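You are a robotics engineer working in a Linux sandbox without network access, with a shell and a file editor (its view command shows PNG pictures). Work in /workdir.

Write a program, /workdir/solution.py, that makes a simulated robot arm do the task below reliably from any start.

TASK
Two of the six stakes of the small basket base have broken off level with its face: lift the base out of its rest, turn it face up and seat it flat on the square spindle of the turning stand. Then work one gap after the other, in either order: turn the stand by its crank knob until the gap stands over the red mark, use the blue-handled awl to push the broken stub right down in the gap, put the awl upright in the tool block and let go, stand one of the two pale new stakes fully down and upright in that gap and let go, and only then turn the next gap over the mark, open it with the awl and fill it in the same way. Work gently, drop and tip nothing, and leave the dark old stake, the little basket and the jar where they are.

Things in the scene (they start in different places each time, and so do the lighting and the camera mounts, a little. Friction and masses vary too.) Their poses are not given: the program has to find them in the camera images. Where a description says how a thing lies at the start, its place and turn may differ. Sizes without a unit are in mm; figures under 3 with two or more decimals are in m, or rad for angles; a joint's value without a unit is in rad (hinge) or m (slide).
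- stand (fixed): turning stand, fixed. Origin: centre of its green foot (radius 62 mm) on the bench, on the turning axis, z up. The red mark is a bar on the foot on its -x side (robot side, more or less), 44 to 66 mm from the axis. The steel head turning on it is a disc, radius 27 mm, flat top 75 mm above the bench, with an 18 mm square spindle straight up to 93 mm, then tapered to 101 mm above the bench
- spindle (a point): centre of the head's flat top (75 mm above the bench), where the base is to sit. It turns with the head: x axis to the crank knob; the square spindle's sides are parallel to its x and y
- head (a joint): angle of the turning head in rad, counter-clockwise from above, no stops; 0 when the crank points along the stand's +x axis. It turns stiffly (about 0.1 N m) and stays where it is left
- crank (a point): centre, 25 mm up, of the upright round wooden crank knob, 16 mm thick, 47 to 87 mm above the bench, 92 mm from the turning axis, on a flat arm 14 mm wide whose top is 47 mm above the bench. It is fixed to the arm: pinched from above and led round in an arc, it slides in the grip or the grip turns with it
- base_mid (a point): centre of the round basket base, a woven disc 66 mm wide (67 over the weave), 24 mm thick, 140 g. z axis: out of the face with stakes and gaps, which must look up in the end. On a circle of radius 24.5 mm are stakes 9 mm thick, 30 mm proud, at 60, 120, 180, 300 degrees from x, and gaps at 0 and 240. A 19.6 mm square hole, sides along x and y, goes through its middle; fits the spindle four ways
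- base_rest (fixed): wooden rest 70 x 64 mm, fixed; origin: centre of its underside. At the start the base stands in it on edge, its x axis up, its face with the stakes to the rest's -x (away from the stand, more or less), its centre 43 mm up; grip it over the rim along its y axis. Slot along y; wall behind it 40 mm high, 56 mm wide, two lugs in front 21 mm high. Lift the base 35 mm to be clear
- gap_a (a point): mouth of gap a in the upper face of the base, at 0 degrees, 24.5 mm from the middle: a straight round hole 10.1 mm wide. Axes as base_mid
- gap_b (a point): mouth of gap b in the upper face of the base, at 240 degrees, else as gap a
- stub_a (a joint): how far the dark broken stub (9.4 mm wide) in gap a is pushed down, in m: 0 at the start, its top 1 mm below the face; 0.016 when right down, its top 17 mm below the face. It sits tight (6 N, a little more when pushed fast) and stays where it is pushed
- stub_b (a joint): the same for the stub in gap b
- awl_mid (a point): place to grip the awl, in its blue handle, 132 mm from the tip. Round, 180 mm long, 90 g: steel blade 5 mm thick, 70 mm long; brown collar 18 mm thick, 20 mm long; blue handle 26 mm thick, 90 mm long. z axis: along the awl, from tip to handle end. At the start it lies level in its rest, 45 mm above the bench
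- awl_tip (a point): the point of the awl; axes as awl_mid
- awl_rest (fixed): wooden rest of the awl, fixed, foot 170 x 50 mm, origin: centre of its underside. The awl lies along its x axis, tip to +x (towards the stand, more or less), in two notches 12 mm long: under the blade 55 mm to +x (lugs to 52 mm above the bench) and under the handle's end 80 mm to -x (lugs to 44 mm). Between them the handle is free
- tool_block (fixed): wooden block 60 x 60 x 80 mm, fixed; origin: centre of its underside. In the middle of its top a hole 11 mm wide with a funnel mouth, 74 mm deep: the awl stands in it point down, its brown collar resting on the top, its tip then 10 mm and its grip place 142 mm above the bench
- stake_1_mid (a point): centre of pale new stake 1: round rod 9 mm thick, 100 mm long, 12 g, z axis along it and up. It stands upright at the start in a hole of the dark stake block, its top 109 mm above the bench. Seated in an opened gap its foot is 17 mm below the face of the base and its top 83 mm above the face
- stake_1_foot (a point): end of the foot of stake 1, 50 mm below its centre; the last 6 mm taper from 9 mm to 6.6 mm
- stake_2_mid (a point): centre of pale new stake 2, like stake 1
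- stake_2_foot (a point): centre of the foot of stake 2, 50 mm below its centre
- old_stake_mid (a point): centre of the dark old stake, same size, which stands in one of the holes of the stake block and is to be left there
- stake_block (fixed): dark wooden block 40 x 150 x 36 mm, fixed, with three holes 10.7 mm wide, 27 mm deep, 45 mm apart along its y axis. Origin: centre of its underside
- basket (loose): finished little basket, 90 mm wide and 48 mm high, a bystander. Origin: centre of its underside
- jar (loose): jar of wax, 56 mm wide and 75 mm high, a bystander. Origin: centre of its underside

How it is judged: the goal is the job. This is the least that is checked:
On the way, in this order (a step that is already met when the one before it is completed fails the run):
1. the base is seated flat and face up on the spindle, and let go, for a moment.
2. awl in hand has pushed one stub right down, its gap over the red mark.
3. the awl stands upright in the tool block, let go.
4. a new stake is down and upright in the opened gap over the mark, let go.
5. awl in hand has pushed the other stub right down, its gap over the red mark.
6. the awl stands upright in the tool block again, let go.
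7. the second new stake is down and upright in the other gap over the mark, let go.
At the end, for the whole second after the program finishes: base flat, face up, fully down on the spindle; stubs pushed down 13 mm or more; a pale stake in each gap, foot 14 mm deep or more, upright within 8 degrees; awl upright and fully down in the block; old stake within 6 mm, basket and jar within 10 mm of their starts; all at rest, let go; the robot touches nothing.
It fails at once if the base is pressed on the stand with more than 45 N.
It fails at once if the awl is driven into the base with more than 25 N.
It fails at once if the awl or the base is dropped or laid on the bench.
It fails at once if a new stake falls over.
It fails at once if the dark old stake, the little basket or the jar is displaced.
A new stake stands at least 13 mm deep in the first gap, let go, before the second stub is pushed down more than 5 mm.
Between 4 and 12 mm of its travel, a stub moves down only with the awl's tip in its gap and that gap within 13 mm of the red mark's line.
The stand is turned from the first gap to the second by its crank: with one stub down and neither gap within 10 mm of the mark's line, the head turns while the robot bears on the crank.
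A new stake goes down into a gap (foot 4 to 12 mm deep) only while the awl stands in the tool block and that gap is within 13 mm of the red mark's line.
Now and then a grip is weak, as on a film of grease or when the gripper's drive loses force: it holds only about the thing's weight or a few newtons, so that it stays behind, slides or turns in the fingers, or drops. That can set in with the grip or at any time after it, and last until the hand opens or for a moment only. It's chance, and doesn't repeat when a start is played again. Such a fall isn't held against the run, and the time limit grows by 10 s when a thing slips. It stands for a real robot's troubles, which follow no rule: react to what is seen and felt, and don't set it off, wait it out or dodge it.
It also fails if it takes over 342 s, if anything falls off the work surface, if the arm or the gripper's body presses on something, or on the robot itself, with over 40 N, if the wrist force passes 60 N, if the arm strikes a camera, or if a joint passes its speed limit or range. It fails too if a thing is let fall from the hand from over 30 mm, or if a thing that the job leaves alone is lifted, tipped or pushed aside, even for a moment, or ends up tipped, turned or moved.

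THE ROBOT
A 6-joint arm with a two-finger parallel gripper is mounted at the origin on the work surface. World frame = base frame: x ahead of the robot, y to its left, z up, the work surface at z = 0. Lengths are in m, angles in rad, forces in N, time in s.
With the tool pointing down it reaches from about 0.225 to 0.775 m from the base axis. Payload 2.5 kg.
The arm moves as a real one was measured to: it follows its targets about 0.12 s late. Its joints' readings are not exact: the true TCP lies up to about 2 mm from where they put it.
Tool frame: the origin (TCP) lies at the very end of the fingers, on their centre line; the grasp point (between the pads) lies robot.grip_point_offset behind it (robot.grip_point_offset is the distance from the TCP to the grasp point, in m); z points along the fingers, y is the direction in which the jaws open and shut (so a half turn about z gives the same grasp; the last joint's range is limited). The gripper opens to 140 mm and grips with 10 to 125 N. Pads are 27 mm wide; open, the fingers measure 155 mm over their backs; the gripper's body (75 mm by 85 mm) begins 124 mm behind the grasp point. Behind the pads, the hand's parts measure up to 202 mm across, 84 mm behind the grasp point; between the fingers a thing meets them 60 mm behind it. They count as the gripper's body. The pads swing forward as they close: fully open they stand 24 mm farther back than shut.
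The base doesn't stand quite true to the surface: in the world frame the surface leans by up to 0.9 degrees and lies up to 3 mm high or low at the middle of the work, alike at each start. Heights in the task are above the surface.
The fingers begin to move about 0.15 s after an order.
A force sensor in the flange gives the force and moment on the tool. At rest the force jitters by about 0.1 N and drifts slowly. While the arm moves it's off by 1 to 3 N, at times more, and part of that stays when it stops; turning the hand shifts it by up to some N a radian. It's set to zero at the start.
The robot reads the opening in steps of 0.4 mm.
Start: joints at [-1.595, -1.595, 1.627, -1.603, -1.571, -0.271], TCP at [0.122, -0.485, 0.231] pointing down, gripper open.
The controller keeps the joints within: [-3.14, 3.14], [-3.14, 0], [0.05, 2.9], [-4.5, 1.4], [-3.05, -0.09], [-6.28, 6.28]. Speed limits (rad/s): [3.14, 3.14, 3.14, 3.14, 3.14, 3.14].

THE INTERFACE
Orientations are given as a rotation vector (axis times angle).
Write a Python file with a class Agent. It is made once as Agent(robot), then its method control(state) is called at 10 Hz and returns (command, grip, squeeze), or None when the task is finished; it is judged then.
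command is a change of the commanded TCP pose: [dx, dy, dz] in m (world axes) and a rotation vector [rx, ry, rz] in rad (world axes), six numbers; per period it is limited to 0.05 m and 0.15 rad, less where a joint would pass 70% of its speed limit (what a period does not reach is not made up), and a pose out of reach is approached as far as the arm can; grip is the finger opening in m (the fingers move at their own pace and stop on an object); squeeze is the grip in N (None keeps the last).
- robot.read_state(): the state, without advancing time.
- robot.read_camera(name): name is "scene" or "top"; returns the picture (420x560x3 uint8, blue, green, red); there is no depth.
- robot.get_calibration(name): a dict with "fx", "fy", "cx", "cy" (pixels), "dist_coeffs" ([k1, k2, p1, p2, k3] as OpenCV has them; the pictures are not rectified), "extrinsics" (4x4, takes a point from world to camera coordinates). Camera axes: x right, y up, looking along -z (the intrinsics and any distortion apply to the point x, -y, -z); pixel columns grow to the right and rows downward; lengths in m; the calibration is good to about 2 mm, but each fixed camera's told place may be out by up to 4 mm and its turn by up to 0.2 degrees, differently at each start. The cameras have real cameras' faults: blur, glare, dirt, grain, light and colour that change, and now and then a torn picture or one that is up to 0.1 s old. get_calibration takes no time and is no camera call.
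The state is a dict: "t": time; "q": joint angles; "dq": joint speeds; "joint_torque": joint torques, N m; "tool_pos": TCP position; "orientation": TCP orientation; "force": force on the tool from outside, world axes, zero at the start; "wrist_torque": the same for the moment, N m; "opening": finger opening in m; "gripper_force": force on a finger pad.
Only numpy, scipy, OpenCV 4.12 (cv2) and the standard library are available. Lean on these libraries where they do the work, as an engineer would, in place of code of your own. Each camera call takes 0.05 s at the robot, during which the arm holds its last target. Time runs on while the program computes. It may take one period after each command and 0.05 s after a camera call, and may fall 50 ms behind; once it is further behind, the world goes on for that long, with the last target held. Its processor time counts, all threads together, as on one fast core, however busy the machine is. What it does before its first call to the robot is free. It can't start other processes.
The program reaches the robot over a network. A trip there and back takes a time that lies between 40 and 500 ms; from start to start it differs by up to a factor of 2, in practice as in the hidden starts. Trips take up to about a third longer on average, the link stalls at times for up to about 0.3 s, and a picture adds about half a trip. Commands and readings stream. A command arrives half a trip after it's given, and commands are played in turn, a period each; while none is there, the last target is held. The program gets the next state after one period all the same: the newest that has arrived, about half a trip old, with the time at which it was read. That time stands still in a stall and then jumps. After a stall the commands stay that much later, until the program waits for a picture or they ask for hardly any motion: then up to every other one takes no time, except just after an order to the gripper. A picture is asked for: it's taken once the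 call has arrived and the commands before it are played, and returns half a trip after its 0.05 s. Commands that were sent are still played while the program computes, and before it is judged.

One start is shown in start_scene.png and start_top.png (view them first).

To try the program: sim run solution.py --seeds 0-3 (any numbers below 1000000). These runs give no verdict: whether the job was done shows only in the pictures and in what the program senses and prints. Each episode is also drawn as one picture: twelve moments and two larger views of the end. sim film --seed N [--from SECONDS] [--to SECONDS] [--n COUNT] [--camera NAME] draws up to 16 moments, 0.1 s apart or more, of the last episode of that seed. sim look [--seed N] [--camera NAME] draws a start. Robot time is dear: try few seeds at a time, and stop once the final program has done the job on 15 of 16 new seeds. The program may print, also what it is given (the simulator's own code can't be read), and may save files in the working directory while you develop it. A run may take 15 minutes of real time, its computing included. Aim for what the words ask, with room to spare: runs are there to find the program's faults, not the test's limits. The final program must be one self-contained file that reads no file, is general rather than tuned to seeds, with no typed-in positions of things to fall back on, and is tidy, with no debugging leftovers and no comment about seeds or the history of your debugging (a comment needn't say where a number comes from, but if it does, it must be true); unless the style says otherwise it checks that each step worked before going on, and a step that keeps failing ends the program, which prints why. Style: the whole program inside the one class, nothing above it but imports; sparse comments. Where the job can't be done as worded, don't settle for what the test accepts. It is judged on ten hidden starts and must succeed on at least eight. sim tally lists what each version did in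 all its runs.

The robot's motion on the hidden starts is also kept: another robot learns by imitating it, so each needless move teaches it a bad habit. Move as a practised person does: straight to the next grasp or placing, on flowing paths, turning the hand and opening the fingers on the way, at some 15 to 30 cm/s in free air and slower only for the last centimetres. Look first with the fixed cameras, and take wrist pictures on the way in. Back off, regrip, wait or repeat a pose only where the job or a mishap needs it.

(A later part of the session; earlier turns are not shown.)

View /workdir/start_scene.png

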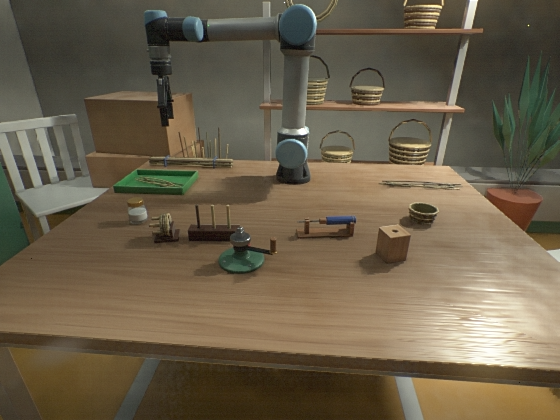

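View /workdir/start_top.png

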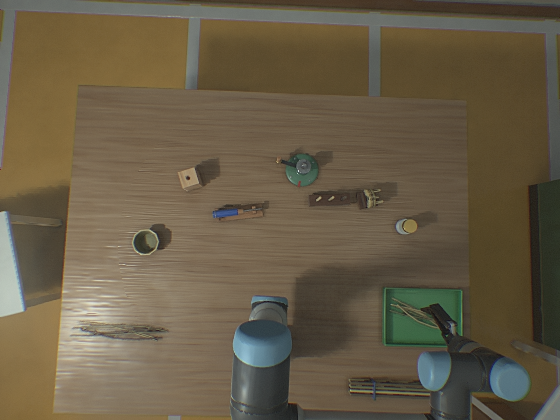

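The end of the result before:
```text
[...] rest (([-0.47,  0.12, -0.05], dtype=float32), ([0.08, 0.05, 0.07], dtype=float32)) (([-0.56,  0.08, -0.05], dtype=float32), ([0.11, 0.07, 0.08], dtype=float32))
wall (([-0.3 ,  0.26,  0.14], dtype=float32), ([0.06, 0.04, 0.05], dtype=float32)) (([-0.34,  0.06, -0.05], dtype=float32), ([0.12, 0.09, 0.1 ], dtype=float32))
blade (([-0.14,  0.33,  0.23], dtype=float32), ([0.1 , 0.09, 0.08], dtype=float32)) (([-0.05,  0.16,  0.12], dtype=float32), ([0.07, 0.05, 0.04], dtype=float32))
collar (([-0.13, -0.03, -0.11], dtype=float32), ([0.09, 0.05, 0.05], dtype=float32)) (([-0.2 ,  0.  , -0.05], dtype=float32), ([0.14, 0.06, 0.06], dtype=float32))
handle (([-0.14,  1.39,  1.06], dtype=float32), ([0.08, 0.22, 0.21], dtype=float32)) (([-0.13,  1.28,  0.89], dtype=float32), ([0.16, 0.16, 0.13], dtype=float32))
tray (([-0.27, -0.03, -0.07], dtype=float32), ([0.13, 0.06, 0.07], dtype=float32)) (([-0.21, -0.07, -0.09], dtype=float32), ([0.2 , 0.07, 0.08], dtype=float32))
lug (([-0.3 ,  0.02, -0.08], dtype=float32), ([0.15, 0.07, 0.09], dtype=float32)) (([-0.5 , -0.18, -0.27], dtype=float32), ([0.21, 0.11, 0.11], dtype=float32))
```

```bash
cd /workdir; cat > solution.py <<'E'
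import cv2
import numpy as np
from scipy.optimize import least_squares
from scipy.spatial.transform import Rotation


class Agent:
    """Seats the basket base on the stand and replaces its two broken stakes.

    Lengths are in mm in the bench frame (z = 0 on the bench). A hand pose is
    (x, y, z, azimuth, tilt) of the grasp point: the jaws stay level and the hand
    leans towards the azimuth. Steps are generators that yield once per period.
    """

    class Failure(Exception):
        pass

    class Lost(Exception):
        pass

    # The cell: bench height and slopes in the robot's frame, lens colour fringes (blue, red).
    BENCH = (-1.2, 0.0045, 0.0150)
    FRINGE = {"top": (0.0040, -0.0032), "scene": (0.0011, -0.0004)}
    FACE, STUB_DOWN, GAP_RADIUS, CRANK_RADIUS = 99.0, 82.0, 24.5, 92.0
    AWL_GRIP, STAKE_GRIP = 130.0, 89.0
    GAPS = (0.0, np.radians(240))
    UP = np.array([0.0, 0.0, 1.0])

    # Colours as log ratios to the bench: brightness, blue to red, green to red.
    PAINT = dict(
        foot=(-.3, .3, .4), cone=(-.15, .8, 1.3), neck=(-.5, .8, 1.3), mark=(-.1, -.4, -1.2),
        hub=(-1, .35, .4), arm=(-.8, .6, .6), steel=(0, .55, .5), spindle=(-.1, .55, .5),
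        knob=(-.1, -.15, -.15), block=(-.2, -.05, -.05), lid=(.33, .13, .27), hole=(-.5, 0, -.1),
        rack=(-.5, .1, -.05), stake=(.3, .1, .35), old=(-.5, .15, .1), weave=(-.05, .05, .25),
        face=(.38, .13, .35), gap=(-.4, .1, .1), square=(-.4, .2, .2), rest=(-.55, .1, -.05),
        wall=(-.4, .15, 0), blade=(-.1, .4, .3), collar=(-.15, -.05, -.1), handle=(-.15, 1.4, 1),
        tray=(-.2, -.05, -.08), lug=(-.35, -.05, -.15), pad_a=(-.8, .5, .5), pad_b=(-.8, .5, .5),
        back_a=(-.8, .5, .5), back_b=(-.8, .5, .5), glass=(.25, .55, .5), cap=(.1, -.4, .1),
        inside=(-.25, .1, .45), new=(.3, .1, .35))
    BOX_FACES = np.array([(3, 2, 1, 0), (4, 5, 6, 7), (0, 1, 5, 4), (1, 2, 6, 5), (2, 3, 7, 6), (3, 0, 4, 7)])

    def __init__(self, robot):
        cv2.setNumThreads(1)
        self.robot = robot
        height, slope_x, slope_y = self.BENCH
        self.bench = self.pose((0, 0, height), (slope_y, -slope_x, 0))
        self.cams = {name: self.camera(robot.get_calibration(name)) for name in ("top", "scene")}
        self.tip = self.pose((0, 0, 1000 * robot.grip_point_offset))
        self.state = robot.read_state()
        self.fresh = True
        self.offset = np.zeros(3)
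        self.sent = self.pose(1000 * self.state["tool_pos"], self.state["orientation"])
        start = np.linalg.inv(self.bench) @ self.sent @ np.linalg.inv(self.tip)
        self.goal = np.r_[start[:3, 3], np.arctan2(-start[0, 1], start[1, 1]), 0.0]
        self.opening, self.squeeze = 140.0, 20.0
        self.held, self.in_hand, self.width = None, None, None
        self.leave = np.zeros(3)
        self.things = {}
        self.job = self.work()

    def control(self, state):
        self.fresh = state["t"] > self.state["t"]
        self.state = state
        try:
            next(self.job)
        except StopIteration:
            return None
        except self.Failure as why:
            print("Stopped:", why)
            return None
        target = self.bench @ self.pose(-self.offset) @ self.hand(self.goal) @ self.tip
        turn = Rotation.from_matrix(target[:3, :3] @ self.sent[:3, :3].T).as_rotvec()
        command = np.r_[(target[:3, 3] - self.sent[:3, 3]) / 1000, turn]
        self.sent = target
        return command, self.opening / 1000, self.squeeze

    def note(self, *a):
        pass

    # ---------------------------------------------------------------- the job

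    def work(self):
        self.survey()
        yield from self.seat_base()
        order = sorted(self.GAPS, key=lambda gap: abs(self.turn_needed(gap)))
        for gap in order:
            yield from self.turn_stand(gap)
            yield from self.open_gap(gap)
            yield from self.fill_gap(gap)
        yield from self.follow([self.goal + np.r_[self.leave + 40 * self.UP, 0, 0]], 150)
        yield from self.settle()

    def seat_base(self):
        grasp = self.plan_base_grasp()
        back = -self.hand(grasp)[:3, 2]
        yield from self.travel(grasp + np.r_[70 * back, 0, 0], 20 * back, 88)
        self.register_hand()
        yield from self.follow([grasp + np.r_[20 * back, 0, 0], grasp], [120, 70])
        yield from self.take("base", 67, 20)
        self.leave = 38 * self.UP
        yaw = self.plan_base_yaw()
        axis = self.things["stand"][:3, 3]
        yield from self.travel(self.placing(axis + 121 * self.UP, yaw), 10 * self.UP)
        self.inspect()
        yield from self.follow([self.placing(axis + 115 * self.UP, yaw)], 30)
        height = yield from self.lower([(103, 8), (90, 18), (83, 3)], 6, 90)
        self.note("base seated", height)
        if height > 90:
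            raise self.Failure("base not seated")
        yield from self.release(86)
        self.things["base"] = self.flat(*axis[:2], self.yaw_of(self.things["base"]), 87)
        self.leave = -50 * self.hand(self.goal)[:3, 2]

    def plan_base_grasp(self):
        base = self.things["base"]
        away = np.arctan2(base[1, 2], base[0, 2])
        options = [self.nearest(np.r_[base[:3, 3], away, np.radians(tilt)]) for tilt in (45, 38, 30, 22, 15)]
        for q in options:
            q[:3] += self.setback(67) * self.hand(q)[:3, 2]
        return max(options, key=lambda q: self.merit(q, 88, ("base", "rest")) + 3 * abs(q[4]))

    def plan_base_yaw(self):
        seat = self.things["stand"][:3, 3] + 87 * self.UP

        def merit(yaw):
            q = self.placing(seat, yaw)
            return self.merit(q, 86, ("stand", "base")) - 3 * abs(q[3] - self.goal[3]) - 3 * abs(self.wrap(yaw - self.mark))
        return max(self.crank + np.arange(4) * np.pi / 2, key=merit)

    def turn_needed(self, gap):
        return self.wrap(self.mark - self.yaw_of(self.things["base"]) - gap)

    def turn_stand(self, gap):
        turn = self.turn_needed(gap)
        self.note("turn", np.degrees(turn))
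        if abs(turn) < np.radians(2):
            return
        axis = self.things["stand"][:3, 3]
        grasp = self.nearest(np.r_[axis + self.polar(self.CRANK_RADIUS, self.crank, 80), self.crank, 0], turn / 2)
        yield from self.travel(grasp, 35 * self.UP, 36, ("knob",))
        yield from self.close(16, 10)
        arc = [np.r_[axis + self.polar(self.CRANK_RADIUS, self.crank + a, 80), grasp[3] + a, 0]
               for a in np.linspace(0, turn, 40)[1:]]
        yield from self.follow(arc, 85)
        yield from self.wait(1)
        yield from self.let_go(36)
        self.crank += turn
        spin = self.pose(axis) @ self.flat(0, 0, turn) @ self.pose(-axis)
        for name in self.on_stand():
            self.things[name] = spin @ self.things[name]
        self.leave = 35 * self.UP

    def on_stand(self):
        axis = self.things["stand"][:2, 3]
        return [n for n, T in self.things.items()
                if n in ("base", "stake_1", "stake_2") and np.linalg.norm(T[:2, 3] - axis) < 35]

    def gap_point(self, gap, z):
        return np.r_[self.apply(self.things["base"], self.polar(self.GAP_RADIUS, gap))[:2], z]

    def open_gap(self, gap):
        awl = self.things["awl"]
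        if awl[2, 2] < 0.5:
            grasp = np.r_[self.apply(awl, self.AWL_GRIP * self.UP), np.arctan2(awl[1, 2], awl[0, 2]), np.pi / 4]
            leave = 22
        else:
            grasp = np.r_[self.apply(awl, self.AWL_GRIP * self.UP), self.awl_azimuth, np.pi / 4]
            leave = 78
        grasp = self.nearest(grasp)
        yield from self.travel(grasp, -45 * self.hand(grasp)[:3, 2], 48, ("awl", "awl_rest"))
        yield from self.take("awl", 26, 20, self.look_at_base)
        self.leave = leave * self.UP
        yield from self.travel(self.upright(self.gap_point(gap, self.FACE + 36), -np.pi / 2), 10 * self.UP)
        self.inspect()
        yield from self.follow([self.upright(self.gap_point(gap, z)) for z in (self.FACE + 20, self.FACE + 2)], [70, 40])
        yield from self.settle()
        height = yield from self.lower([(self.FACE - 4, 2.5), (self.STUB_DOWN + 2.5, 8), (self.STUB_DOWN - 3, 1.5)], 10.5, self.STUB_DOWN + 3)
        self.note("awl pushed", height)
        self.leave = 52 * self.UP
        hole = self.things["block"][:3, 3]
        self.awl_azimuth = max(np.radians([-90, -110, -130, -150, -170]),
                               key=lambda a: self.merit(self.upright(hole + 10 * self.UP, a), 48, ("awl", "block")) + a)
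        yield from self.travel(self.upright(hole + 84 * self.UP, self.awl_azimuth), 12 * self.UP)
        height = yield from self.lower([(72, 25), (16, 70), (13, 25), (5, 4)], 4, 14)
        self.note("awl stood", height)
        yield from self.release(48)
        self.things["awl"] = self.pose(hole + 10 * self.UP)
        self.leave = -45 * self.hand(self.goal)[:3, 2]

    def fill_gap(self, gap):
        name = next(n for n in ("stake_1", "stake_2") if n not in self.on_stand())
        grasp = self.nearest(np.r_[self.apply(self.things[name], self.STAKE_GRIP * self.UP),
                                   self.yaw_of(self.things["rack"]) + np.pi / 2, 0])
        yield from self.travel(grasp, 38 * self.UP, 28, (name,))
        yield from self.take(name, 9, 20, self.look_at_base)
        self.leave = 34 * self.UP
        across = self.nearest(np.r_[0, 0, 0, np.pi / 2, 0])[3]
        yield from self.travel(self.upright(self.gap_point(gap, self.FACE + 36), across), 10 * self.UP)
        self.inspect()
        yield from self.follow([self.upright(self.gap_point(gap, z)) for z in (self.FACE + 20, self.FACE + 2)], [70, 40])
        yield from self.settle()
        for dx, dy in [(0, 0)] + [self.polar(2.2, a)[:2] for a in np.radians([0, 180, 60, 240, 120, 300])]:
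            yield from self.follow([self.upright(self.gap_point(gap, self.FACE + 2) + (dx, dy, 0))], 20)
            height = yield from self.lower([(self.FACE - 3, 3), (self.STUB_DOWN + 2.5, 10), (self.STUB_DOWN - 3, 2.5)], 4, self.STUB_DOWN + 2.5)
            self.note("stake", dx, dy, height)
            if height < self.STUB_DOWN + 2.5:
                break
        else:
            raise self.Failure("stake not in")
        yield from self.release(26)
        self.things[name] = self.pose(self.gap_point(gap, self.STUB_DOWN))
        self.leave = 38 * self.UP

    # ---------------------------------------------------------------- gripping

    def close(self, width, squeeze, meanwhile=None):
        self.opening, self.squeeze = 0.0, squeeze
        yield from self.wait(1)
        if meanwhile:
            meanwhile()
        for _ in range(20):
            yield from self.wait(1)
            if self.state["gripper_force"] > 0.5 * squeeze:
                break
        self.note("closed", self.state["opening"], self.state["gripper_force"])

    def take(self, name, width, squeeze, meanwhile=None):
        yield from self.close(width, squeeze, meanwhile)
        self.held, self.width = name, width
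        self.in_hand = np.linalg.inv(self.hand(self.goal)) @ self.things.pop(name)

    def let_go(self, opening):
        self.opening = opening
        for _ in range(20):
            yield from self.wait(1)
            if 1000 * self.state["opening"] > opening - 8:
                break

    def release(self, opening):
        self.things[self.held] = self.hand(self.felt()) @ self.in_hand
        self.held = None
        yield from self.let_go(opening)

    def upright(self, point, azimuth=None):
        """Hand pose that stands the held thing's origin at the point, the hand leaning to the azimuth."""
        z = self.in_hand[:3, 2]
        tilt = np.arctan2(z[0], -z[2])
        if azimuth is None:
            azimuth = self.goal[3]
        else:
            azimuth = self.goal[3] + self.wrap(azimuth + (np.pi if tilt < -0.2 else 0) - self.goal[3])
        q = np.array([0, 0, 0, azimuth, tilt])
        q[:3] = point - (self.hand(q) @ self.in_hand)[:3, 3]
        return q

    def placing(self, point, yaw):
        q = self.upright(point)
        q[3] += self.wrap(yaw - self.yaw_of(self.hand(q) @ self.in_hand))
        q[:3] += point - (self.hand(q) @ self.in_hand)[:3, 3]
        return q

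    def nearest(self, q, ahead=0.0):
        """Of a grasp and its half turn, the one that turns the wrist less."""
        def cost(halves):
            change = q[3] + halves * np.pi - self.goal[3]
            return abs(change) + 10 * max(0, abs(self.state["q"][5] - change - 2 * ahead) - 4.5)
        halves = min(range(-6, 7), key=cost)
        return np.r_[q[:3], q[3] + halves * np.pi, q[4] * (-1) ** halves]

    # ---------------------------------------------------------------- motion

    def wait(self, periods):
        for _ in range(periods):
            yield

    def felt(self):
        tool = self.pose(1000 * self.state["tool_pos"], self.state["orientation"])
        return np.r_[(np.linalg.inv(self.bench) @ tool @ np.linalg.inv(self.tip))[:3, 3] + self.offset, self.goal[3:]]

    def settle(self):
        for _ in range(12):
            if np.linalg.norm(self.felt() - self.goal) < 0.4:
                return
            yield from self.wait(1)
        self.note("unsettled", self.felt() - self.goal)

    def follow(self, poses, speeds):
        """Runs through the poses without stopping, within speed and acceleration limits."""
        corners = np.vstack([self.goal, poses])
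        lever = np.array([1, 1, 1, 200, 200])
        marks = np.r_[0, np.cumsum(np.linalg.norm(np.diff(corners, axis=0) * lever, axis=1) + 1e-6)]
        if marks[-1] < 0.05:
            return
        s = np.linspace(0, marks[-1], 200)
        step = s[1]
        v = np.broadcast_to(speeds, len(poses))[np.clip(np.searchsorted(marks, s) - 1, 0, None)].astype(float)
        v[[0, -1]] = 0
        v = np.sqrt(np.min(v[None] ** 2 + 2 * 650 * abs(s[:, None] - s[None]), axis=1))
        t = np.r_[0, np.cumsum(2 * step / (v[1:] + v[:-1]))]
        along = np.interp(np.linspace(0, t[-1], int(np.ceil(t[-1] / 0.1)) + 1), t, s)
        path = np.column_stack([np.interp(along, marks, c) for c in corners.T])
        for q in path[1:]:
            self.goal = q
            yield from self.wait(1)

    def travel(self, target, arrive, opening=None, ignore=()):
        """Leaves straight, arcs over whatever is in the way and arrives straight along -arrive."""
        start, end = self.goal + np.r_[self.leave, 0, 0], target + np.r_[arrive, 0, 0]
        width = max(1000 * self.state["opening"], opening or 0) if self.held is None else self.width
        obstacles = self.obstacles()
        u = np.linspace(0, 1, 33)[:, None]
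        span = np.linalg.norm(end[:3] - start[:3])
        out, into = (min(span / 4, 40) * d / (np.linalg.norm(d) + 1e-6) for d in (self.leave, arrive))
        best = None
        for rise_out, rise_in in sorted(((a, b) for a in (0, 40, 90, 160, 240) for b in (0, 40, 90, 160, 240)), key=sum):
            a = start + np.r_[out + rise_out * self.UP, 0, 0]
            b = end + np.r_[into + rise_in * self.UP, 0, 0]
            arc = (1 - u) ** 3 * start + 3 * u * (1 - u) ** 2 * a + 3 * u ** 2 * (1 - u) * b + u ** 3 * end
            room = self.clearance(arc, min(width, 100), obstacles)
            ends = np.minimum(room[0] + 60 * u[:, 0], room[-1] + 60 * (1 - u[:, 0]))
            short = np.max(np.minimum(ends - 2, 22) - room)
            if best is None or short < best[0]:
                best = short, arc, rise_out, rise_in, room.min()
            if short <= 0:
                break
        self.note("travel", best[0], best[2:], max(self.stretch(q) for q in best[1]))
        arc = best[1]
        ticks = self.follow([*arc, target], [110] + [280] * (len(arc) - 1) + [90])
        for _ in ticks:
            if opening and np.linalg.norm(self.goal[:3] - start[:3]) > np.linalg.norm(self.leave):
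                self.opening = opening
            yield
        self.leave = np.zeros(3)

    def lower(self, zones, limit, seat):
        """Lowers the held thing through (height, speed) zones, giving way sideways, until it bears.

        Returns the height of its origin; below `seat` the first firm contact ends the move.
        """
        drop = self.goal[2] - (self.hand(self.goal) @ self.in_hand)[2, 3]
        zero = self.state["force"].copy()
        blocked = idle = 0
        while blocked < 10 and idle < 6:
            force, height = self.state["force"] - zero, self.felt()[2] - drop
            if force[2] > limit and height < seat:
                break
            if self.fresh:
                side = np.linalg.norm(force[:2])
                self.goal = self.goal + np.r_[force[:2] / (side + 1e-6) * np.clip(0.03 * (side - 2), 0, 0.25), 0, 0, 0]
                zone = next(((z, v) for z, v in zones if self.goal[2] - drop > z + 1e-6), None)
                if force[2] > limit:
                    blocked += 1
                    self.goal[2] = max(self.goal[2], self.felt()[2] - 0.5)
                elif zone:
                    self.goal[2] = max(self.goal[2] - 0.1 * zone[1], zone[0] + drop)
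                else:
                    idle += 1
            yield from self.wait(1)
        self.goal = np.r_[self.goal[:2], self.felt()[2], self.goal[3:]]
        return self.felt()[2] - drop

    # ---------------------------------------------------------------- room and reach

    def obstacles(self, ignore=()):
        """Upright cylinders (x, y, radius, top) around everything on the bench."""
        shapes = dict(
            stand=[(0, 0, 62, 18), (0, 0, 27, 75), (0, 0, 12, 101)], block=[(0, 0, 40, 80)],
            rack=[(0, y, 27, 36) for y in (-56, -19, 19, 56)], rest=[(0, 0, 42, 10), (18, 0, 28, 40)],
            awl_rest=[(55, 0, 12, 52), (-80, 0, 22, 44)], jar=[(0, 0, 30, 75)], basket=[(0, 0, 47, 48)])
        found = []
        for name, T in self.things.items():
            if name in ignore:
                continue
            if name in shapes:
                found += [(*self.apply(T, (x, y, 0))[:2], r, top) for x, y, r, top in shapes[name]]
            else:
                found += [(*p[:2], r, p[2] + r * (1 - abs(T[2, 2])))
                          for p, r in ((self.apply(T, z * self.UP), r) for z, r in self.sections(name))]
        if "knob" not in ignore:
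            found.append((*(self.things["stand"][:3, 3] + self.polar(self.CRANK_RADIUS, self.crank))[:2], 9, 87))
        return np.array(found)

    @staticmethod
    def sections(name):
        if name == "base":
            return [(-12, 34), (12, 34), (42, 29)]
        if name == "awl":
            return [(z, 3) for z in (0, 20, 40, 60)] + [(z, 13) for z in (80, 105, 130, 155, 180)]
        return [(z, 5) for z in range(0, 101, 20)]

    def clearance(self, poses, width, obstacles):
        """Least distance from the hand and its load to the obstacles and the bench, per pose."""
        h = width / 2
        outline = [(13.5, h, 19), (13.5, h + 8, 19), (13.5, h + 8, 4), (13.5, h + 12, -12), (13.5, h + 12, -30),
                   (19, h + 32, -50), (19, h + 12, -50), (19, h + 32, -70), (19, h + 12, -70), (19, (h + 96) / 2, -105),
                   (19, 25, -105), (19, 64, -145), (38, 43, -124), (38, 15, -124), (38, 15, -170), (45, 30, -220),
                   (45, 30, -280), (50, 40, -340)]
        points = [(sx * x, sy * y, z) for x, y, z in outline for sx in (-1, 0, 1) for sy in (-1, 1)]
        if self.held:
            ring = [self.polar(r, a, z) for z, r in self.sections(self.held) for a in np.arange(6) * np.pi / 3]
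            points = np.vstack([points, self.apply(self.in_hand, ring)])
        P = np.array([self.apply(self.hand(q), points) for q in poses], np.float32)
        x, y, radius, top = np.float32(obstacles).T
        side = np.hypot(P[..., :1] - x, P[..., 1:2] - y) - radius
        above = P[..., 2:] - top
        gap = np.hypot(np.maximum(side, 0), np.maximum(above, 0)) + np.minimum(np.maximum(side, above), 0)
        return np.minimum(gap.min((1, 2)), P[..., 2].min(1))

    def stretch(self, q):
        """Distance from shoulder to wrist that a pose needs; the straight arm has 817 mm."""
        along = self.hand(q)[:3, 2]
        wrist = q[:3] - 325 * along
        pan = np.arctan2(wrist[1], wrist[0]) - np.arcsin(min(1, 133.3 / np.hypot(*wrist[:2])))
        link = np.cross(along, self.polar(1, pan + np.pi / 2))
        joint = wrist - 99.7 * link / np.linalg.norm(link)
        return np.hypot(joint @ self.polar(1, pan), joint[2] - 162.5)

    def merit(self, q, width, ignore):
        """Room around a hand pose, less a penalty for nearing the end of the arm's reach."""
        backed = q - np.r_[60 * self.hand(q)[:3, 2], 0, 0]
        held, self.held = self.held, None
        room = self.clearance([q, (q + backed) / 2, backed], width, self.obstacles(ignore)).min()
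        self.held = held
        return min(room, 15) - max(0, self.stretch(backed) - 770)

    # ---------------------------------------------------------------- seeing

    def survey(self):
        """Finds every thing in both cameras and brings the cameras into agreement."""
        pics = self.pictures(("top", "scene"), 3)
        feats = {name: self.features(pic) for name, pic in pics.items()}
        free = {name: feat.copy() for name, feat in feats.items()}
        kinds = dict(
            stand=(self.stand_parts(), [0], 10), awl_rest=(self.awl_rest_parts() + self.put(self.awl_in_rest(), self.parts("awl")), range(0, 360, 20), 45),
            basket=(self.parts("basket"), [0], 40), jar=(self.parts("jar"), [0], 60),
            rack=(self.parts("rack") + self.rack_stakes(None), range(0, 180, 15), 36),
            rest=(self.parts("rest") + self.put(self.base_in_rest(), self.parts("base")), range(0, 360, 20), 43),
            block=(self.parts("block"), range(0, 90, 22), 80))
        places, models = {}, {}
        for name, (parts, yaws, z) in kinds.items():
            towards = places["stand"][:2] if name in ("awl_rest", "rest") else None
            places[name], score = self.search(free, parts, np.radians(yaws), z, towards)
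            self.note("found", name, places[name], score)
            models[name] = lambda x, parts=parts: self.put(self.flat(*x[:3]), parts)
            free["top"] *= 1 - self.mask(self.cams["top"], models[name](places[name]), (0, 0, 560, 420), 2)[..., None]

        def best(options, parts, reach):
            return max(options, key=lambda o: sum(self.match(self.cams[n], feats[n], parts(o), r)[0] for n, r in reach.items()))
        axis, circle = self.flat(*places["stand"][:2], 0), np.radians(np.arange(0, 360, 6))
        crank = best(circle, lambda a: self.put(axis, self.stand_parts(a)), dict(top=1, scene=6))
        mark = best(circle, lambda a: self.put(axis, self.stand_parts(crank, a)), dict(top=1))
        places["stand"] = np.r_[places["stand"][:2], crank, mark]
        models["stand"] = lambda x: self.put(self.flat(*x[:2], 0), self.stand_parts(*x[2:]))
        old = best(range(3), lambda i: self.put(self.flat(*places["rack"]), self.parts("rack") + self.rack_stakes(i)), dict(top=3, scene=6))
        models["rack"] = lambda x: self.put(self.flat(*x), self.parts("rack") + self.rack_stakes(old))

        fitted = ("stand", "awl_rest", "rack", "rest", "block")
        steps = np.array([1, 1, 0.02, 0.03])

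        def view(cam, name):
            front = [p for n in places if cam == "scene" and n != name and places[n][0] > places[name][0] for p in models[n](places[n])]
            return self.cams[cam], pics[cam], front
        for reach in (7, 0):
            sightings = []
            for k, name in enumerate(fitted):
                for cam in self.cams:
                    x = places[name].copy()
                    if reach and cam == "scene":
                        shift = self.match(self.cams[cam], feats[cam], models[name](x), reach)[1]
                        x[:2] = self.slide(self.cams[cam], np.r_[x[:2], 40], shift)[:2]
                    x, quality = self.fit([view(cam, name)], models[name], x, steps[:len(x)], 3 * steps[:len(x)], 5 if reach else 3)
                    sightings.append((cam, k, self.project(self.cams[cam], np.r_[x[:2], 40])))
            agreed = self.align_cameras(sightings, [places[name][:2] for name in fitted])
            for name, xy in zip(fitted, agreed):
                x = np.r_[xy, places[name][2:]]
                places[name], quality = self.fit([view(cam, name) for cam in self.cams], models[name], x, steps[:len(x)], 5 * steps[:len(x)], 5 if reach else 3)
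                self.note("fitted", name, places[name], quality)
                if not reach and quality < 0.4:
                    raise self.Failure(f"the {name} cannot be made out in the pictures")

        self.crank, self.mark = places["stand"][2:]
        self.things = {name: self.flat(*x[:2], 0 if name == "stand" else x[2]) for name, x in places.items()}
        self.things["base"] = self.things["rest"] @ self.base_in_rest()
        self.things["awl"] = self.things["awl_rest"] @ self.awl_in_rest()
        holes = [self.things["rack"] @ self.pose((0, y, 9)) for y in (-45, 0, 45)]
        self.things["old"] = holes.pop(old)
        self.things["stake_1"], self.things["stake_2"] = sorted(holes, key=lambda T: np.linalg.norm(T[:3, 3] - axis[:3, 3]))

    def align_cameras(self, sightings, points):
        """Corrects both cameras' poses, within their tolerances, so that their sightings meet."""
        def corrected(x):
            return {name: dict(cam, T=self.pose(2.5 * d[:3], 0.002 * d[3:]) @ cam["told"])
                    for (name, cam), d in zip(self.cams.items(), x[:12].reshape(2, 6))}

        def residuals(x):
            cams, xy = corrected(x), x[12:].reshape(-1, 2)
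            errors = np.concatenate([self.project(cams[cam], np.r_[xy[k], 40]) - uv for cam, k, uv in sightings]) / 0.15
            return np.r_[errors / (1 + (errors / 2) ** 2) ** 0.35, x[:12]]
        x = least_squares(residuals, np.r_[np.zeros(12), np.ravel(points)], method="lm", ftol=1e-4, max_nfev=500).x
        self.note("align", residuals(x).round(1))
        self.cams = corrected(x)
        return x[12:].reshape(-1, 2)

    def register_hand(self):
        """Measures where the cameras see the fingers against where the arm puts them."""
        pics = self.pictures(("top", "scene"))
        fingers = self.put(self.hand(self.goal), self.finger_parts(self.opening))
        others = self.scenery()
        views = [(self.cams[n], pic, others) for n, pic in pics.items()]
        feats = {n: self.features(pic) for n, pic in pics.items()}
        cam = self.cams["top"]
        start = self.slide(cam, self.goal[:3], self.match(cam, feats["top"], fingers, 3)[1]) - self.goal[:3]
        shift, quality = self.fit(views, lambda x: self.put(self.pose(x), fingers), start, [1, 1, 1], [6, 6, 1], 6)
        self.note("hand", start, shift, quality)
        self.offset = self.offset + shift
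        self.goal = self.goal + np.r_[shift, 0, 0]

    def look_at_base(self):
        pics = self.pictures(("top", "scene"))
        base = self.things["base"]
        others = self.scenery(("stake_1", "stake_2"))
        stand = self.put(self.things["stand"], self.stand_parts(self.crank, self.mark))

        def placed(x):
            return self.pose((*x[:2], 0)) @ base @ self.flat(0, 0, x[2])
        x, quality = self.fit([(self.cams[n], pic, others) for n, pic in pics.items()],
                              lambda x: stand + self.put(placed(x), self.parts("base")), [0, 0, 0], [1, 1, 0.04], [1, 1, 0.08], 5)
        self.note("base", x, quality)
        self.things["base"] = placed(x)

    def inspect(self):
        """Measures how the held thing lies in the hand."""
        pics = self.pictures(("top", "scene") if self.held == "awl" else ("scene",))
        hand = self.hand(self.goal)
        fingers = self.put(hand, self.finger_parts(self.width))
        parts = self.put(self.in_hand, self.parts(self.held))

        def moved(x):
            return self.pose(x[:3], (0, x[3], 0))
        x, quality = self.fit([(self.cams[n], pic, []) for n, pic in pics.items()],
                              lambda x: fingers + self.put(hand @ moved(x), parts), [0, 0, 0, 0], [1, 1, 1, 0.015], [2, 1 if self.held == "awl" else 0.3, 1.5, 0.03], 6)
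        self.note("inspect", self.held, x, quality)
        self.in_hand = moved(x) @ self.in_hand

    def scenery(self, names=None):
        return [p for name, T in self.things.items() if names is None or name in names for p in self.put(T, self.parts(name))]

    def pictures(self, names, count=1):
        shots = [[self.robot.read_camera(name) for name in names] for _ in range(count)]
        pics = {}
        for name, frames in zip(names, zip(*shots)):
            frames = np.float32(frames)
            level = frames.mean((1, 2), keepdims=True)
            pic = np.median(frames * (level.mean(0) / level), axis=0)
            centre = self.cams[name]["K"][:2, 2]
            for channel, k in zip((0, 2), self.FRINGE[name]):
                warp = np.c_[(1 + k) * np.eye(2), -k * centre]
                pic[..., channel] = cv2.warpAffine(pic[..., channel], warp, (560, 420), flags=cv2.INTER_CUBIC, borderMode=cv2.BORDER_REPLICATE)
            pics[name] = np.clip(pic, 0, 255)
        return pics

    @staticmethod
    def features(pic):
        bench = cv2.resize(cv2.medianBlur(np.uint8(pic[::2, ::2]), 31), pic.shape[1::-1])
        return np.log((pic + 6) / (np.float32(bench) + 6)) @ np.float32([[1 / 3] * 3, [1.5, 0, -1.5], [0, 3, -3]]).T

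    def match(self, cam, feat, parts, reach):
        """Best likeness of the painted parts within `reach` pixels, and the shift that gives it."""
        def sharp(a):
            return a - np.float32([0.7, 0, 0]) * cv2.blur(a, (7, 7))
        x, y, w, h = window = self.window(cam, parts, 4)
        palette = np.float32(np.vstack([(0, 0, 0), np.repeat(list(self.PAINT.values()), 6, 0)]))
        painted = cv2.resize(palette[self.draw(cam, parts, window, 2)], (w, h), interpolation=cv2.INTER_AREA)
        support = cv2.dilate(np.float32(painted.any(2)), np.ones((3, 3)))
        template = sharp(cv2.GaussianBlur(painted, (0, 0), 0.5)) * support[..., None]
        rx, ry = np.broadcast_to(reach, 2)
        x0, y0 = max(x - rx, 0), max(y - ry, 0)
        patch = sharp(feat[y0:y + h + ry, x0:x + w + rx])
        energy, own = cv2.matchTemplate((patch ** 2).sum(2), support, cv2.TM_CCORR), (template ** 2).sum() + 1e-3
        _, score, _, at = cv2.minMaxLoc(cv2.matchTemplate(patch, template, cv2.TM_CCORR) / np.sqrt(own * (energy + 0.1 * own)))
        return score, np.array([x0 + at[0] - x, y0 + at[1] - y], float)

    def search(self, feats, parts, yaws, z, towards=None):
        """Place and turn (x, y, yaw) at which the parts look most like the pictures, anywhere in reach."""
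        top, found = self.cams["top"], []

        def attempt(point, yaw, reach):
            score, shift = self.match(top, feats["top"], self.put(self.flat(*point[:2], yaw), parts), reach)
            point = self.slide(top, point, shift)
            if towards is not None and (towards - point[:2]) @ self.polar(1, yaw)[:2] < 0:
                score = 0
            return score, yaw, point
        for y in (-420, -140, 140, 420):
            rough = [attempt(np.array([530, y, z]), yaw, (42, 70)) for yaw in yaws]
            for _, yaw, point in sorted(rough, key=lambda c: -c[0])[:2]:
                turns = (-0.13, 0, 0.13) if len(yaws) > 1 else (0,)
                score, yaw, point = max((attempt(point, yaw + d, 4) for d in turns), key=lambda c: c[0])
                second = self.match(self.cams["scene"], feats["scene"], self.put(self.flat(*point[:2], yaw), parts), 6)[0]
                found.append((np.r_[point[:2], yaw], score + 0.6 * second))
        found.sort(key=lambda c: -c[1])
        self.note("second", [c[1] for c in found if np.linalg.norm(c[0][:2] - found[0][0][:2]) > 30][:1])
        return found[0]

    def fit(self, views, model, start, steps, spread, rounds):
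        """Gauss-Newton fit of a drawn model to (camera, picture, parts to mask) views.

        Each visible face gets the colour that suits it best; the background is filled in
        from around the model. Returns the parameters and the share of the contrast explained.
        """
        mix, sub = np.float32([[.33, .34, .33], [-1, 0, 1], [-.8, 1.6, -.8]]), 6
        x, steps = np.array(start, float), np.array(steps, float)
        pull = (steps / spread) ** 2

        def soft(a, sigma):
            return cv2.GaussianBlur(a, (0, 0), sigma)
        for left in range(rounds, 0, -1):
            blur = 0.7 if left < 5 else 0.95
            H, g, residual, contrast = np.diag(pull), pull * (start - x) / steps, 0, 1e-6
            variants = [model(x)] + [model(x + s * d) for d in np.diag(steps) for s in (1, -1)]
            for cam, pic, masked in views:
                u, v, w, h = window = self.window(cam, variants[0], 7)
                seen = 1 - self.mask(cam, masked, window, 1)
                labels = [self.draw(cam, parts, window, sub) for parts in variants]
                used = np.flatnonzero(np.bincount(labels[0].ravel()) >= 4)
                if len(used) < 2:
                    continue
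                index = np.zeros(256, int)
                index[used] = np.arange(len(used))
                cell = np.arange(h * sub)[:, None] // sub * w + np.arange(w * sub) // sub
                cover = np.bincount((cell * len(used) + index[labels[0]]).ravel(), minlength=w * h * len(used))
                cover = soft(np.float32(cover.reshape(h, w, -1)) / sub ** 2, blur)
                image = pic[v:v + h, u:u + w] @ mix.T
                mean = image.mean((0, 1))
                outside = np.dstack([image, np.ones((h, w), np.float32)]) * (seen * (cover[..., 0] > 0.965))[..., None]
                filled = soft(outside, 1.3) + 0.02 * soft(outside, 4) + 1e-5 * np.r_[mean, 1]
                back = np.float32(filled[..., :3] / filled[..., 3:])
                image = soft(image, np.sqrt(blur ** 2 - 0.16))
                A, b = cover[..., 1:].reshape(w * h, -1), (image - cover[..., :1] * back).reshape(-1, 3)
                weight = near = (seen * (cover[..., 0] < 0.99)).ravel()
                if near.sum() < 10:
                    continue
                for _ in range(2):
                    solve = np.linalg.solve((A.T * weight) @ A + 0.01 * np.eye(A.shape[1]), A.T * weight)
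                    colours = mean + solve @ (b - A.sum(1, keepdims=True) * mean)
                    r = b - A @ colours
                    error = (r ** 2).sum(1)
                    noise = np.median(error[near > 0]) + 2
                    weight = near / (1 + error / (20 * noise))
                palette = np.zeros((256, 1, 4), np.float32)
                palette[1:, 0, :3], palette[used[1:], 0, :3], palette[0, 0, 3] = mean, colours, 1
                drawn = [cv2.resize(cv2.LUT(cv2.merge([l] * 4), palette), (w, h), interpolation=cv2.INTER_AREA) for l in labels[1:]]
                changes = [soft(plus - minus, blur) / 2 for plus, minus in zip(drawn[::2], drawn[1::2])]
                J = np.array([(c[..., :3] + c[..., 3:] * back).reshape(-1, 3) for c in changes])
                J -= A @ (solve @ J)
                weighted = (J * weight[:, None]).reshape(len(x), -1) / (10 * noise)
                H += weighted @ J.reshape(len(x), -1).T
                g += weighted @ r.ravel()
                residual += error @ near
                contrast += ((image - back) ** 2).sum(2).ravel() @ near
                if left == 1 and hasattr(self, "dbg"): self.dbg(pic[v:v + h, u:u + w], (image - r.reshape(h, w, 3)) @ np.linalg.inv(mix).T * (0.6 + 0.4 * seen[..., None]))
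            step = np.linalg.solve(H, g)
            x += steps * step * min(1, 3 / (np.abs(step).max() + 1e-9))
        return x, 1 - residual / contrast

    # ---------------------------------------------------------------- drawing

    def camera(self, calibration):
        extrinsics = np.array(calibration["extrinsics"], float)
        extrinsics[:3, 3] *= 1000
        told = np.diag([1.0, -1, -1, 1]) @ extrinsics @ self.bench
        K = np.array([[calibration["fx"], 0, calibration["cx"]], [0, calibration["fy"], calibration["cy"]], [0, 0, 1]])
        return dict(T=told, told=told, K=K, lens=np.array(calibration["dist_coeffs"], float))

    def project(self, cam, points):
        local = self.apply(cam["T"], points)
        uv = cv2.projectPoints(local.reshape(-1, 3), np.zeros(3), np.zeros(3), cam["K"], cam["lens"])[0]
        return uv.reshape(*local.shape[:-1], 2)

    def slide(self, cam, point, shift):
        """The point moved at its own height so that its image moves by `shift` pixels."""
        pixel = np.array([[self.project(cam, point) + shift]])
        eye = np.linalg.inv(cam["T"])
        ray = eye[:3, :3] @ np.r_[cv2.undistortPoints(pixel, cam["K"], cam["lens"]).ravel(), 1]
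        return eye[:3, 3] + ray * (point[2] - eye[2, 3]) / ray[2]

    def window(self, cam, parts, pad):
        uv = self.project(cam, np.vstack([v[:-1] for _, v in parts]))
        low = np.clip(np.floor(uv.min(0)) - pad, 0, (550, 410)).astype(int)
        high = np.clip(np.ceil(uv.max(0)) + pad, low + 8, (560, 420)).astype(int)
        return (*low, *(high - low))

    def draw(self, cam, parts, window, sub):
        """Label picture of the parts, `sub` times oversampled, one label per paint and face."""
        x, y, w, h = window
        labels, paints = np.zeros((h * sub, w * sub), np.uint8), list(self.PAINT)
        points, ends = np.vstack([v for _, v in parts]), np.cumsum([len(v) for _, v in parts])
        uv = np.int32(np.round(((self.project(cam, points) - (x, y) + 0.5) * sub - 0.5) * 16))
        for i in np.argsort(-np.linalg.norm(self.apply(cam["T"], points[ends - 1]), axis=1), kind="stable"):
            paint, corners = parts[i]
            ring, first = uv[ends[i] - len(corners):ends[i] - 1], 1 + 6 * paints.index(paint)
            n = len(ring) // 2
            if n > 4:
                cv2.fillConvexPoly(labels, cv2.convexHull(ring), first + 2, 8, 4)
            for k, face in enumerate(ring[self.BOX_FACES] if n == 4 else (ring[:n][::-1].copy(), ring[n:])):
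                if cv2.contourArea(face, True) < 0:
                    cv2.fillConvexPoly(labels, face, first + k, 8, 4)
        return labels

    def mask(self, cam, parts, window, grow):
        if not parts:
            return np.zeros(window[:1:-1], np.float32)
        return cv2.dilate(np.float32(self.draw(cam, parts, window, 1) > 0), np.ones((3, 3)), iterations=grow)

    # A part is (paint, corners); its last corner only sets the order of drawing, far to near.

    @staticmethod
    def box(paint, x, y, z, order):
        ring = [(x[0], y[0]), (x[1], y[0]), (x[1], y[1]), (x[0], y[1])]
        return paint, np.array([(*xy, h) for h in z for xy in ring] + [order], float)

    @staticmethod
    def rod(paint, radius, z, order, at=(0, 0), n=12):
        angles = np.arange(n) * 2 * np.pi / n
        ring = np.c_[np.cos(angles), np.sin(angles)]
        return paint, np.vstack([np.c_[at + r * ring, np.full(n, h)] for r, h in zip(np.broadcast_to(radius, 2), z)] + [order])

    def put(self, T, parts):
        return [(paint, self.apply(T, corners)) for paint, corners in parts]

    def parts(self, name):
        box, rod = self.box, self.rod
        if name == "base":
            parts = [rod("weave", 32, (-11, 11), (0, 0, 0), n=24)]
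            parts += [rod("stake", 4, (11, 41), (0, 0, .3), self.polar(24.5, a)[:2]) for a in np.radians([60, 120, 180, 300])]
            for z in (-11, 11):
                parts += [rod("face", 31, (z, z), (0, 0, z / 110), n=24), box("square", (-9.8, 9.8), (-9.8, 9.8), (z, z), (0, 0, z / 55))]
                parts += [rod("gap", 5, (z, z), (0, 0, z / 55), self.polar(24.5, a)[:2]) for a in self.GAPS]
            return parts
        if name == "awl":
            return [rod("blade", (1, 2.5), (0, 6), (0, 0, 129)), rod("blade", 2.5, (6, 70), (0, 0, 129.5)),
                    rod("collar", 8.5, (70, 90), (0, 0, 130)), rod("handle", 12.2, (90, 179.3), (0, 0, 130.5))]
        if name in ("stake_1", "stake_2", "old"):
            paint = "old" if name == "old" else "new"
            return [rod(paint, (3, 4), (0, 6), (0, 0, 88)), rod(paint, 4, (6, 100), (0, 0, 89))]
        if name == "stand":
            return self.stand_parts(self.crank, self.mark)
        if name == "awl_rest":
            return self.awl_rest_parts()
        return dict(
            block=[box("block", (-30, 30), (-30, 30), (0, 80), (0, 0, 0)), box("lid", (-30, 30), (-30, 30), (80, 80), (0, 0, 1)),
                   rod("hole", 7.2, (80, 80), (0, 0, 2))],
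            rack=[box("rack", (-19.6, 19.6), (-74.6, 74.6), (0, 36), (0, 0, 0))],
            rest=[box("rest", (-35, 35), (-32, 32), (0, 8), (0, 0, 0)), box("wall", (13.5, 23), (-28, 28), (8, 40), (2, 0, 43))],
            jar=[rod("glass", 28, (0, 62), (0, 0, 0)), rod("cap", 25, (62, 75), (0, 0, 1))],
            basket=[rod("weave", (34, 45), (0, 48), (0, 0, 0)), rod("face", 45, (48, 48), (0, 0, 1)), rod("inside", 39, (48, 48), (0, 0, 2))])[name]

    def stand_parts(self, crank=None, mark=None):
        box, rod = self.box, self.rod
        parts = [rod("foot", 61.3, (0, 7.5), (0, 0, 0), n=32), rod("cone", (61.3, 23), (7.5, 15), (0, 0, 1), n=32),
                 rod("neck", 16, (15, 41), (0, 0, 3)), rod("hub", 19, (41, 62), (0, 0, 4)), rod("steel", 26.3, (62, 75), (0, 0, 5), n=24),
                 rod("spindle", 11, (75, 93), (0, 0, 6)), rod("spindle", (11, 6), (93, 101), (0, 0, 7))]
        if crank is not None:
            parts += self.put(self.flat(0, 0, crank), [box("arm", (18, 98), (-7, 7), (42.5, 47), (.1, 0, 4)),
                                                       rod("knob", 7.8, (47, 87), (.1, 0, 5), (92, 0))])
        if mark is not None:
            parts += self.put(self.flat(0, 0, mark), [box("mark", (44, 66), (-3.5, 3.5), (8, 11), (0, 0, 2))])
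        return parts

    def awl_rest_parts(self):
        return [self.box("tray", (-85, 85), (-25, 25), (0, 5), (-44, 0, 0)), self.box("lug", (49, 61), (-9, 9), (5, 52), (-44, 0, 20)),
                self.box("lug", (-86, -74), (-20, 20), (5, 40), (-44, 0, 20))]

    def rack_stakes(self, old):
        return [self.rod("old" if i == old else "stake", 3.8, (36, 109), (0, y / 100, 2), (0, y)) for i, y in enumerate((-45, 0, 45))]

    def finger_parts(self, width):
        end, h = self.tip[2, 3] - self.setback(width), width / 2
        return [self.box(paint + side, (-13.5, 13.5), sorted((k * h, k * (h + thick))), (end - z[0], end - z[1]), (0, k * (h + 4), -z[1] / 30))
                for k, side in ((1, "_a"), (-1, "_b")) for paint, thick, z in (("pad", 7.5, (30, 0)), ("back", 12, (65, 30)))]

    def base_in_rest(self):
        return self.pose((1, 0, 43), (0, -np.pi / 2, 0))

    def awl_in_rest(self):
        return self.pose((86, 0, 45), (0, -np.pi / 2, 0))

    # ---------------------------------------------------------------- geometry

    @staticmethod
    def setback(width):
        """How far the pads stand behind their shut position at this opening."""
        return 100 - np.sqrt(100 ** 2 - (width / 2 - 4.7) ** 2)

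    @staticmethod
    def pose(position=(0, 0, 0), turn=(0, 0, 0)):
        T = np.eye(4)
        T[:3, :3], T[:3, 3] = cv2.Rodrigues(np.array(turn, float))[0], position
        return T

    def flat(self, x, y, yaw, z=0.0):
        return self.pose((x, y, z), (0, 0, yaw))

    def hand(self, q):
        return self.pose(q[:3], (0, 0, q[3])) @ self.pose(turn=(0, q[4] + np.pi, 0))

    @staticmethod
    def apply(T, points):
        return np.asarray(points, float) @ T[:3, :3].T + T[:3, 3]

    @staticmethod
    def polar(radius, angle, z=0.0):
        return np.array([radius * np.cos(angle), radius * np.sin(angle), z])

    @staticmethod
    def yaw_of(T):
        return np.arctan2(T[1, 0], T[0, 0])

    @staticmethod
    def wrap(angle):
        return (angle + np.pi) % (2 * np.pi) - np.pi
E
cat > dev/off.py <<'E'
import pickle,glob,cv2,numpy as np,sys,time
sys.path.insert(0,'.')
from solution import Agent
np.set_printoptions(precision=2,suppress=True,linewidth=220)
class Fake:
    grip_point_offset=.0188
    def __init__(s,d): s.d=d; s.i={'top':0,'scene':0}
    def get_calibration(s,n): return s.d['cal'][n]
    def read_state(s): return s.d['state']
    def read_camera(s,n): s.i[n]+=1; return s.d['img'][n][(s.i[n]-1)%len(s.d['img'][n])]
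if __name__=='__main__':
  ims=[]
  for f in sorted(glob.glob(sys.argv[1] if len(sys.argv)>1 else 'data/s*.pkl')):
    d=pickle.load(open(f,'rb')); a=Agent(Fake(d)); N=[]; a.note=lambda *x:N.append(x)
    t=time.process_time(); a.survey(); t=time.process_time()-t
    sec=[n[1] for n in N if n[0]=='second']; fo=[n for n in N if n[0]=='found']
    print(f,'%.2fs'%t,' '.join('%s %.2f/%.2f'%(n[1],n[3],(s+[0])[0]) for n,s in zip(fo,sec)))
    print('   ',[n for n in N if n[0]=='align'][-1][1][:20],np.array([n[3] for n in N if n[0]=='fitted'][-5:]))
    im=cv2.resize(d['img']['top'][0][100:300,90:470],None,fx=2,fy=2)
    for p,v in a.scenery(): cv2.polylines(im,[cv2.convexHull(np.int32(((a.project(a.cams['top'],v[:-1])-(90,100))*2+.5)*8))],True,(0,0,255) if p=='old' else (0,255,255),1,cv2.LINE_AA,3)
    ims.append(im)
  while len(ims)%3: ims.append(0*im)
  cv2.imwrite('pics/a.png',np.vstack([np.hstack(ims[i:i+3]) for i in range(0,min(len(ims),15),3)]))
E
OMP_NUM_THREADS=1 python3 dev/off.py
```

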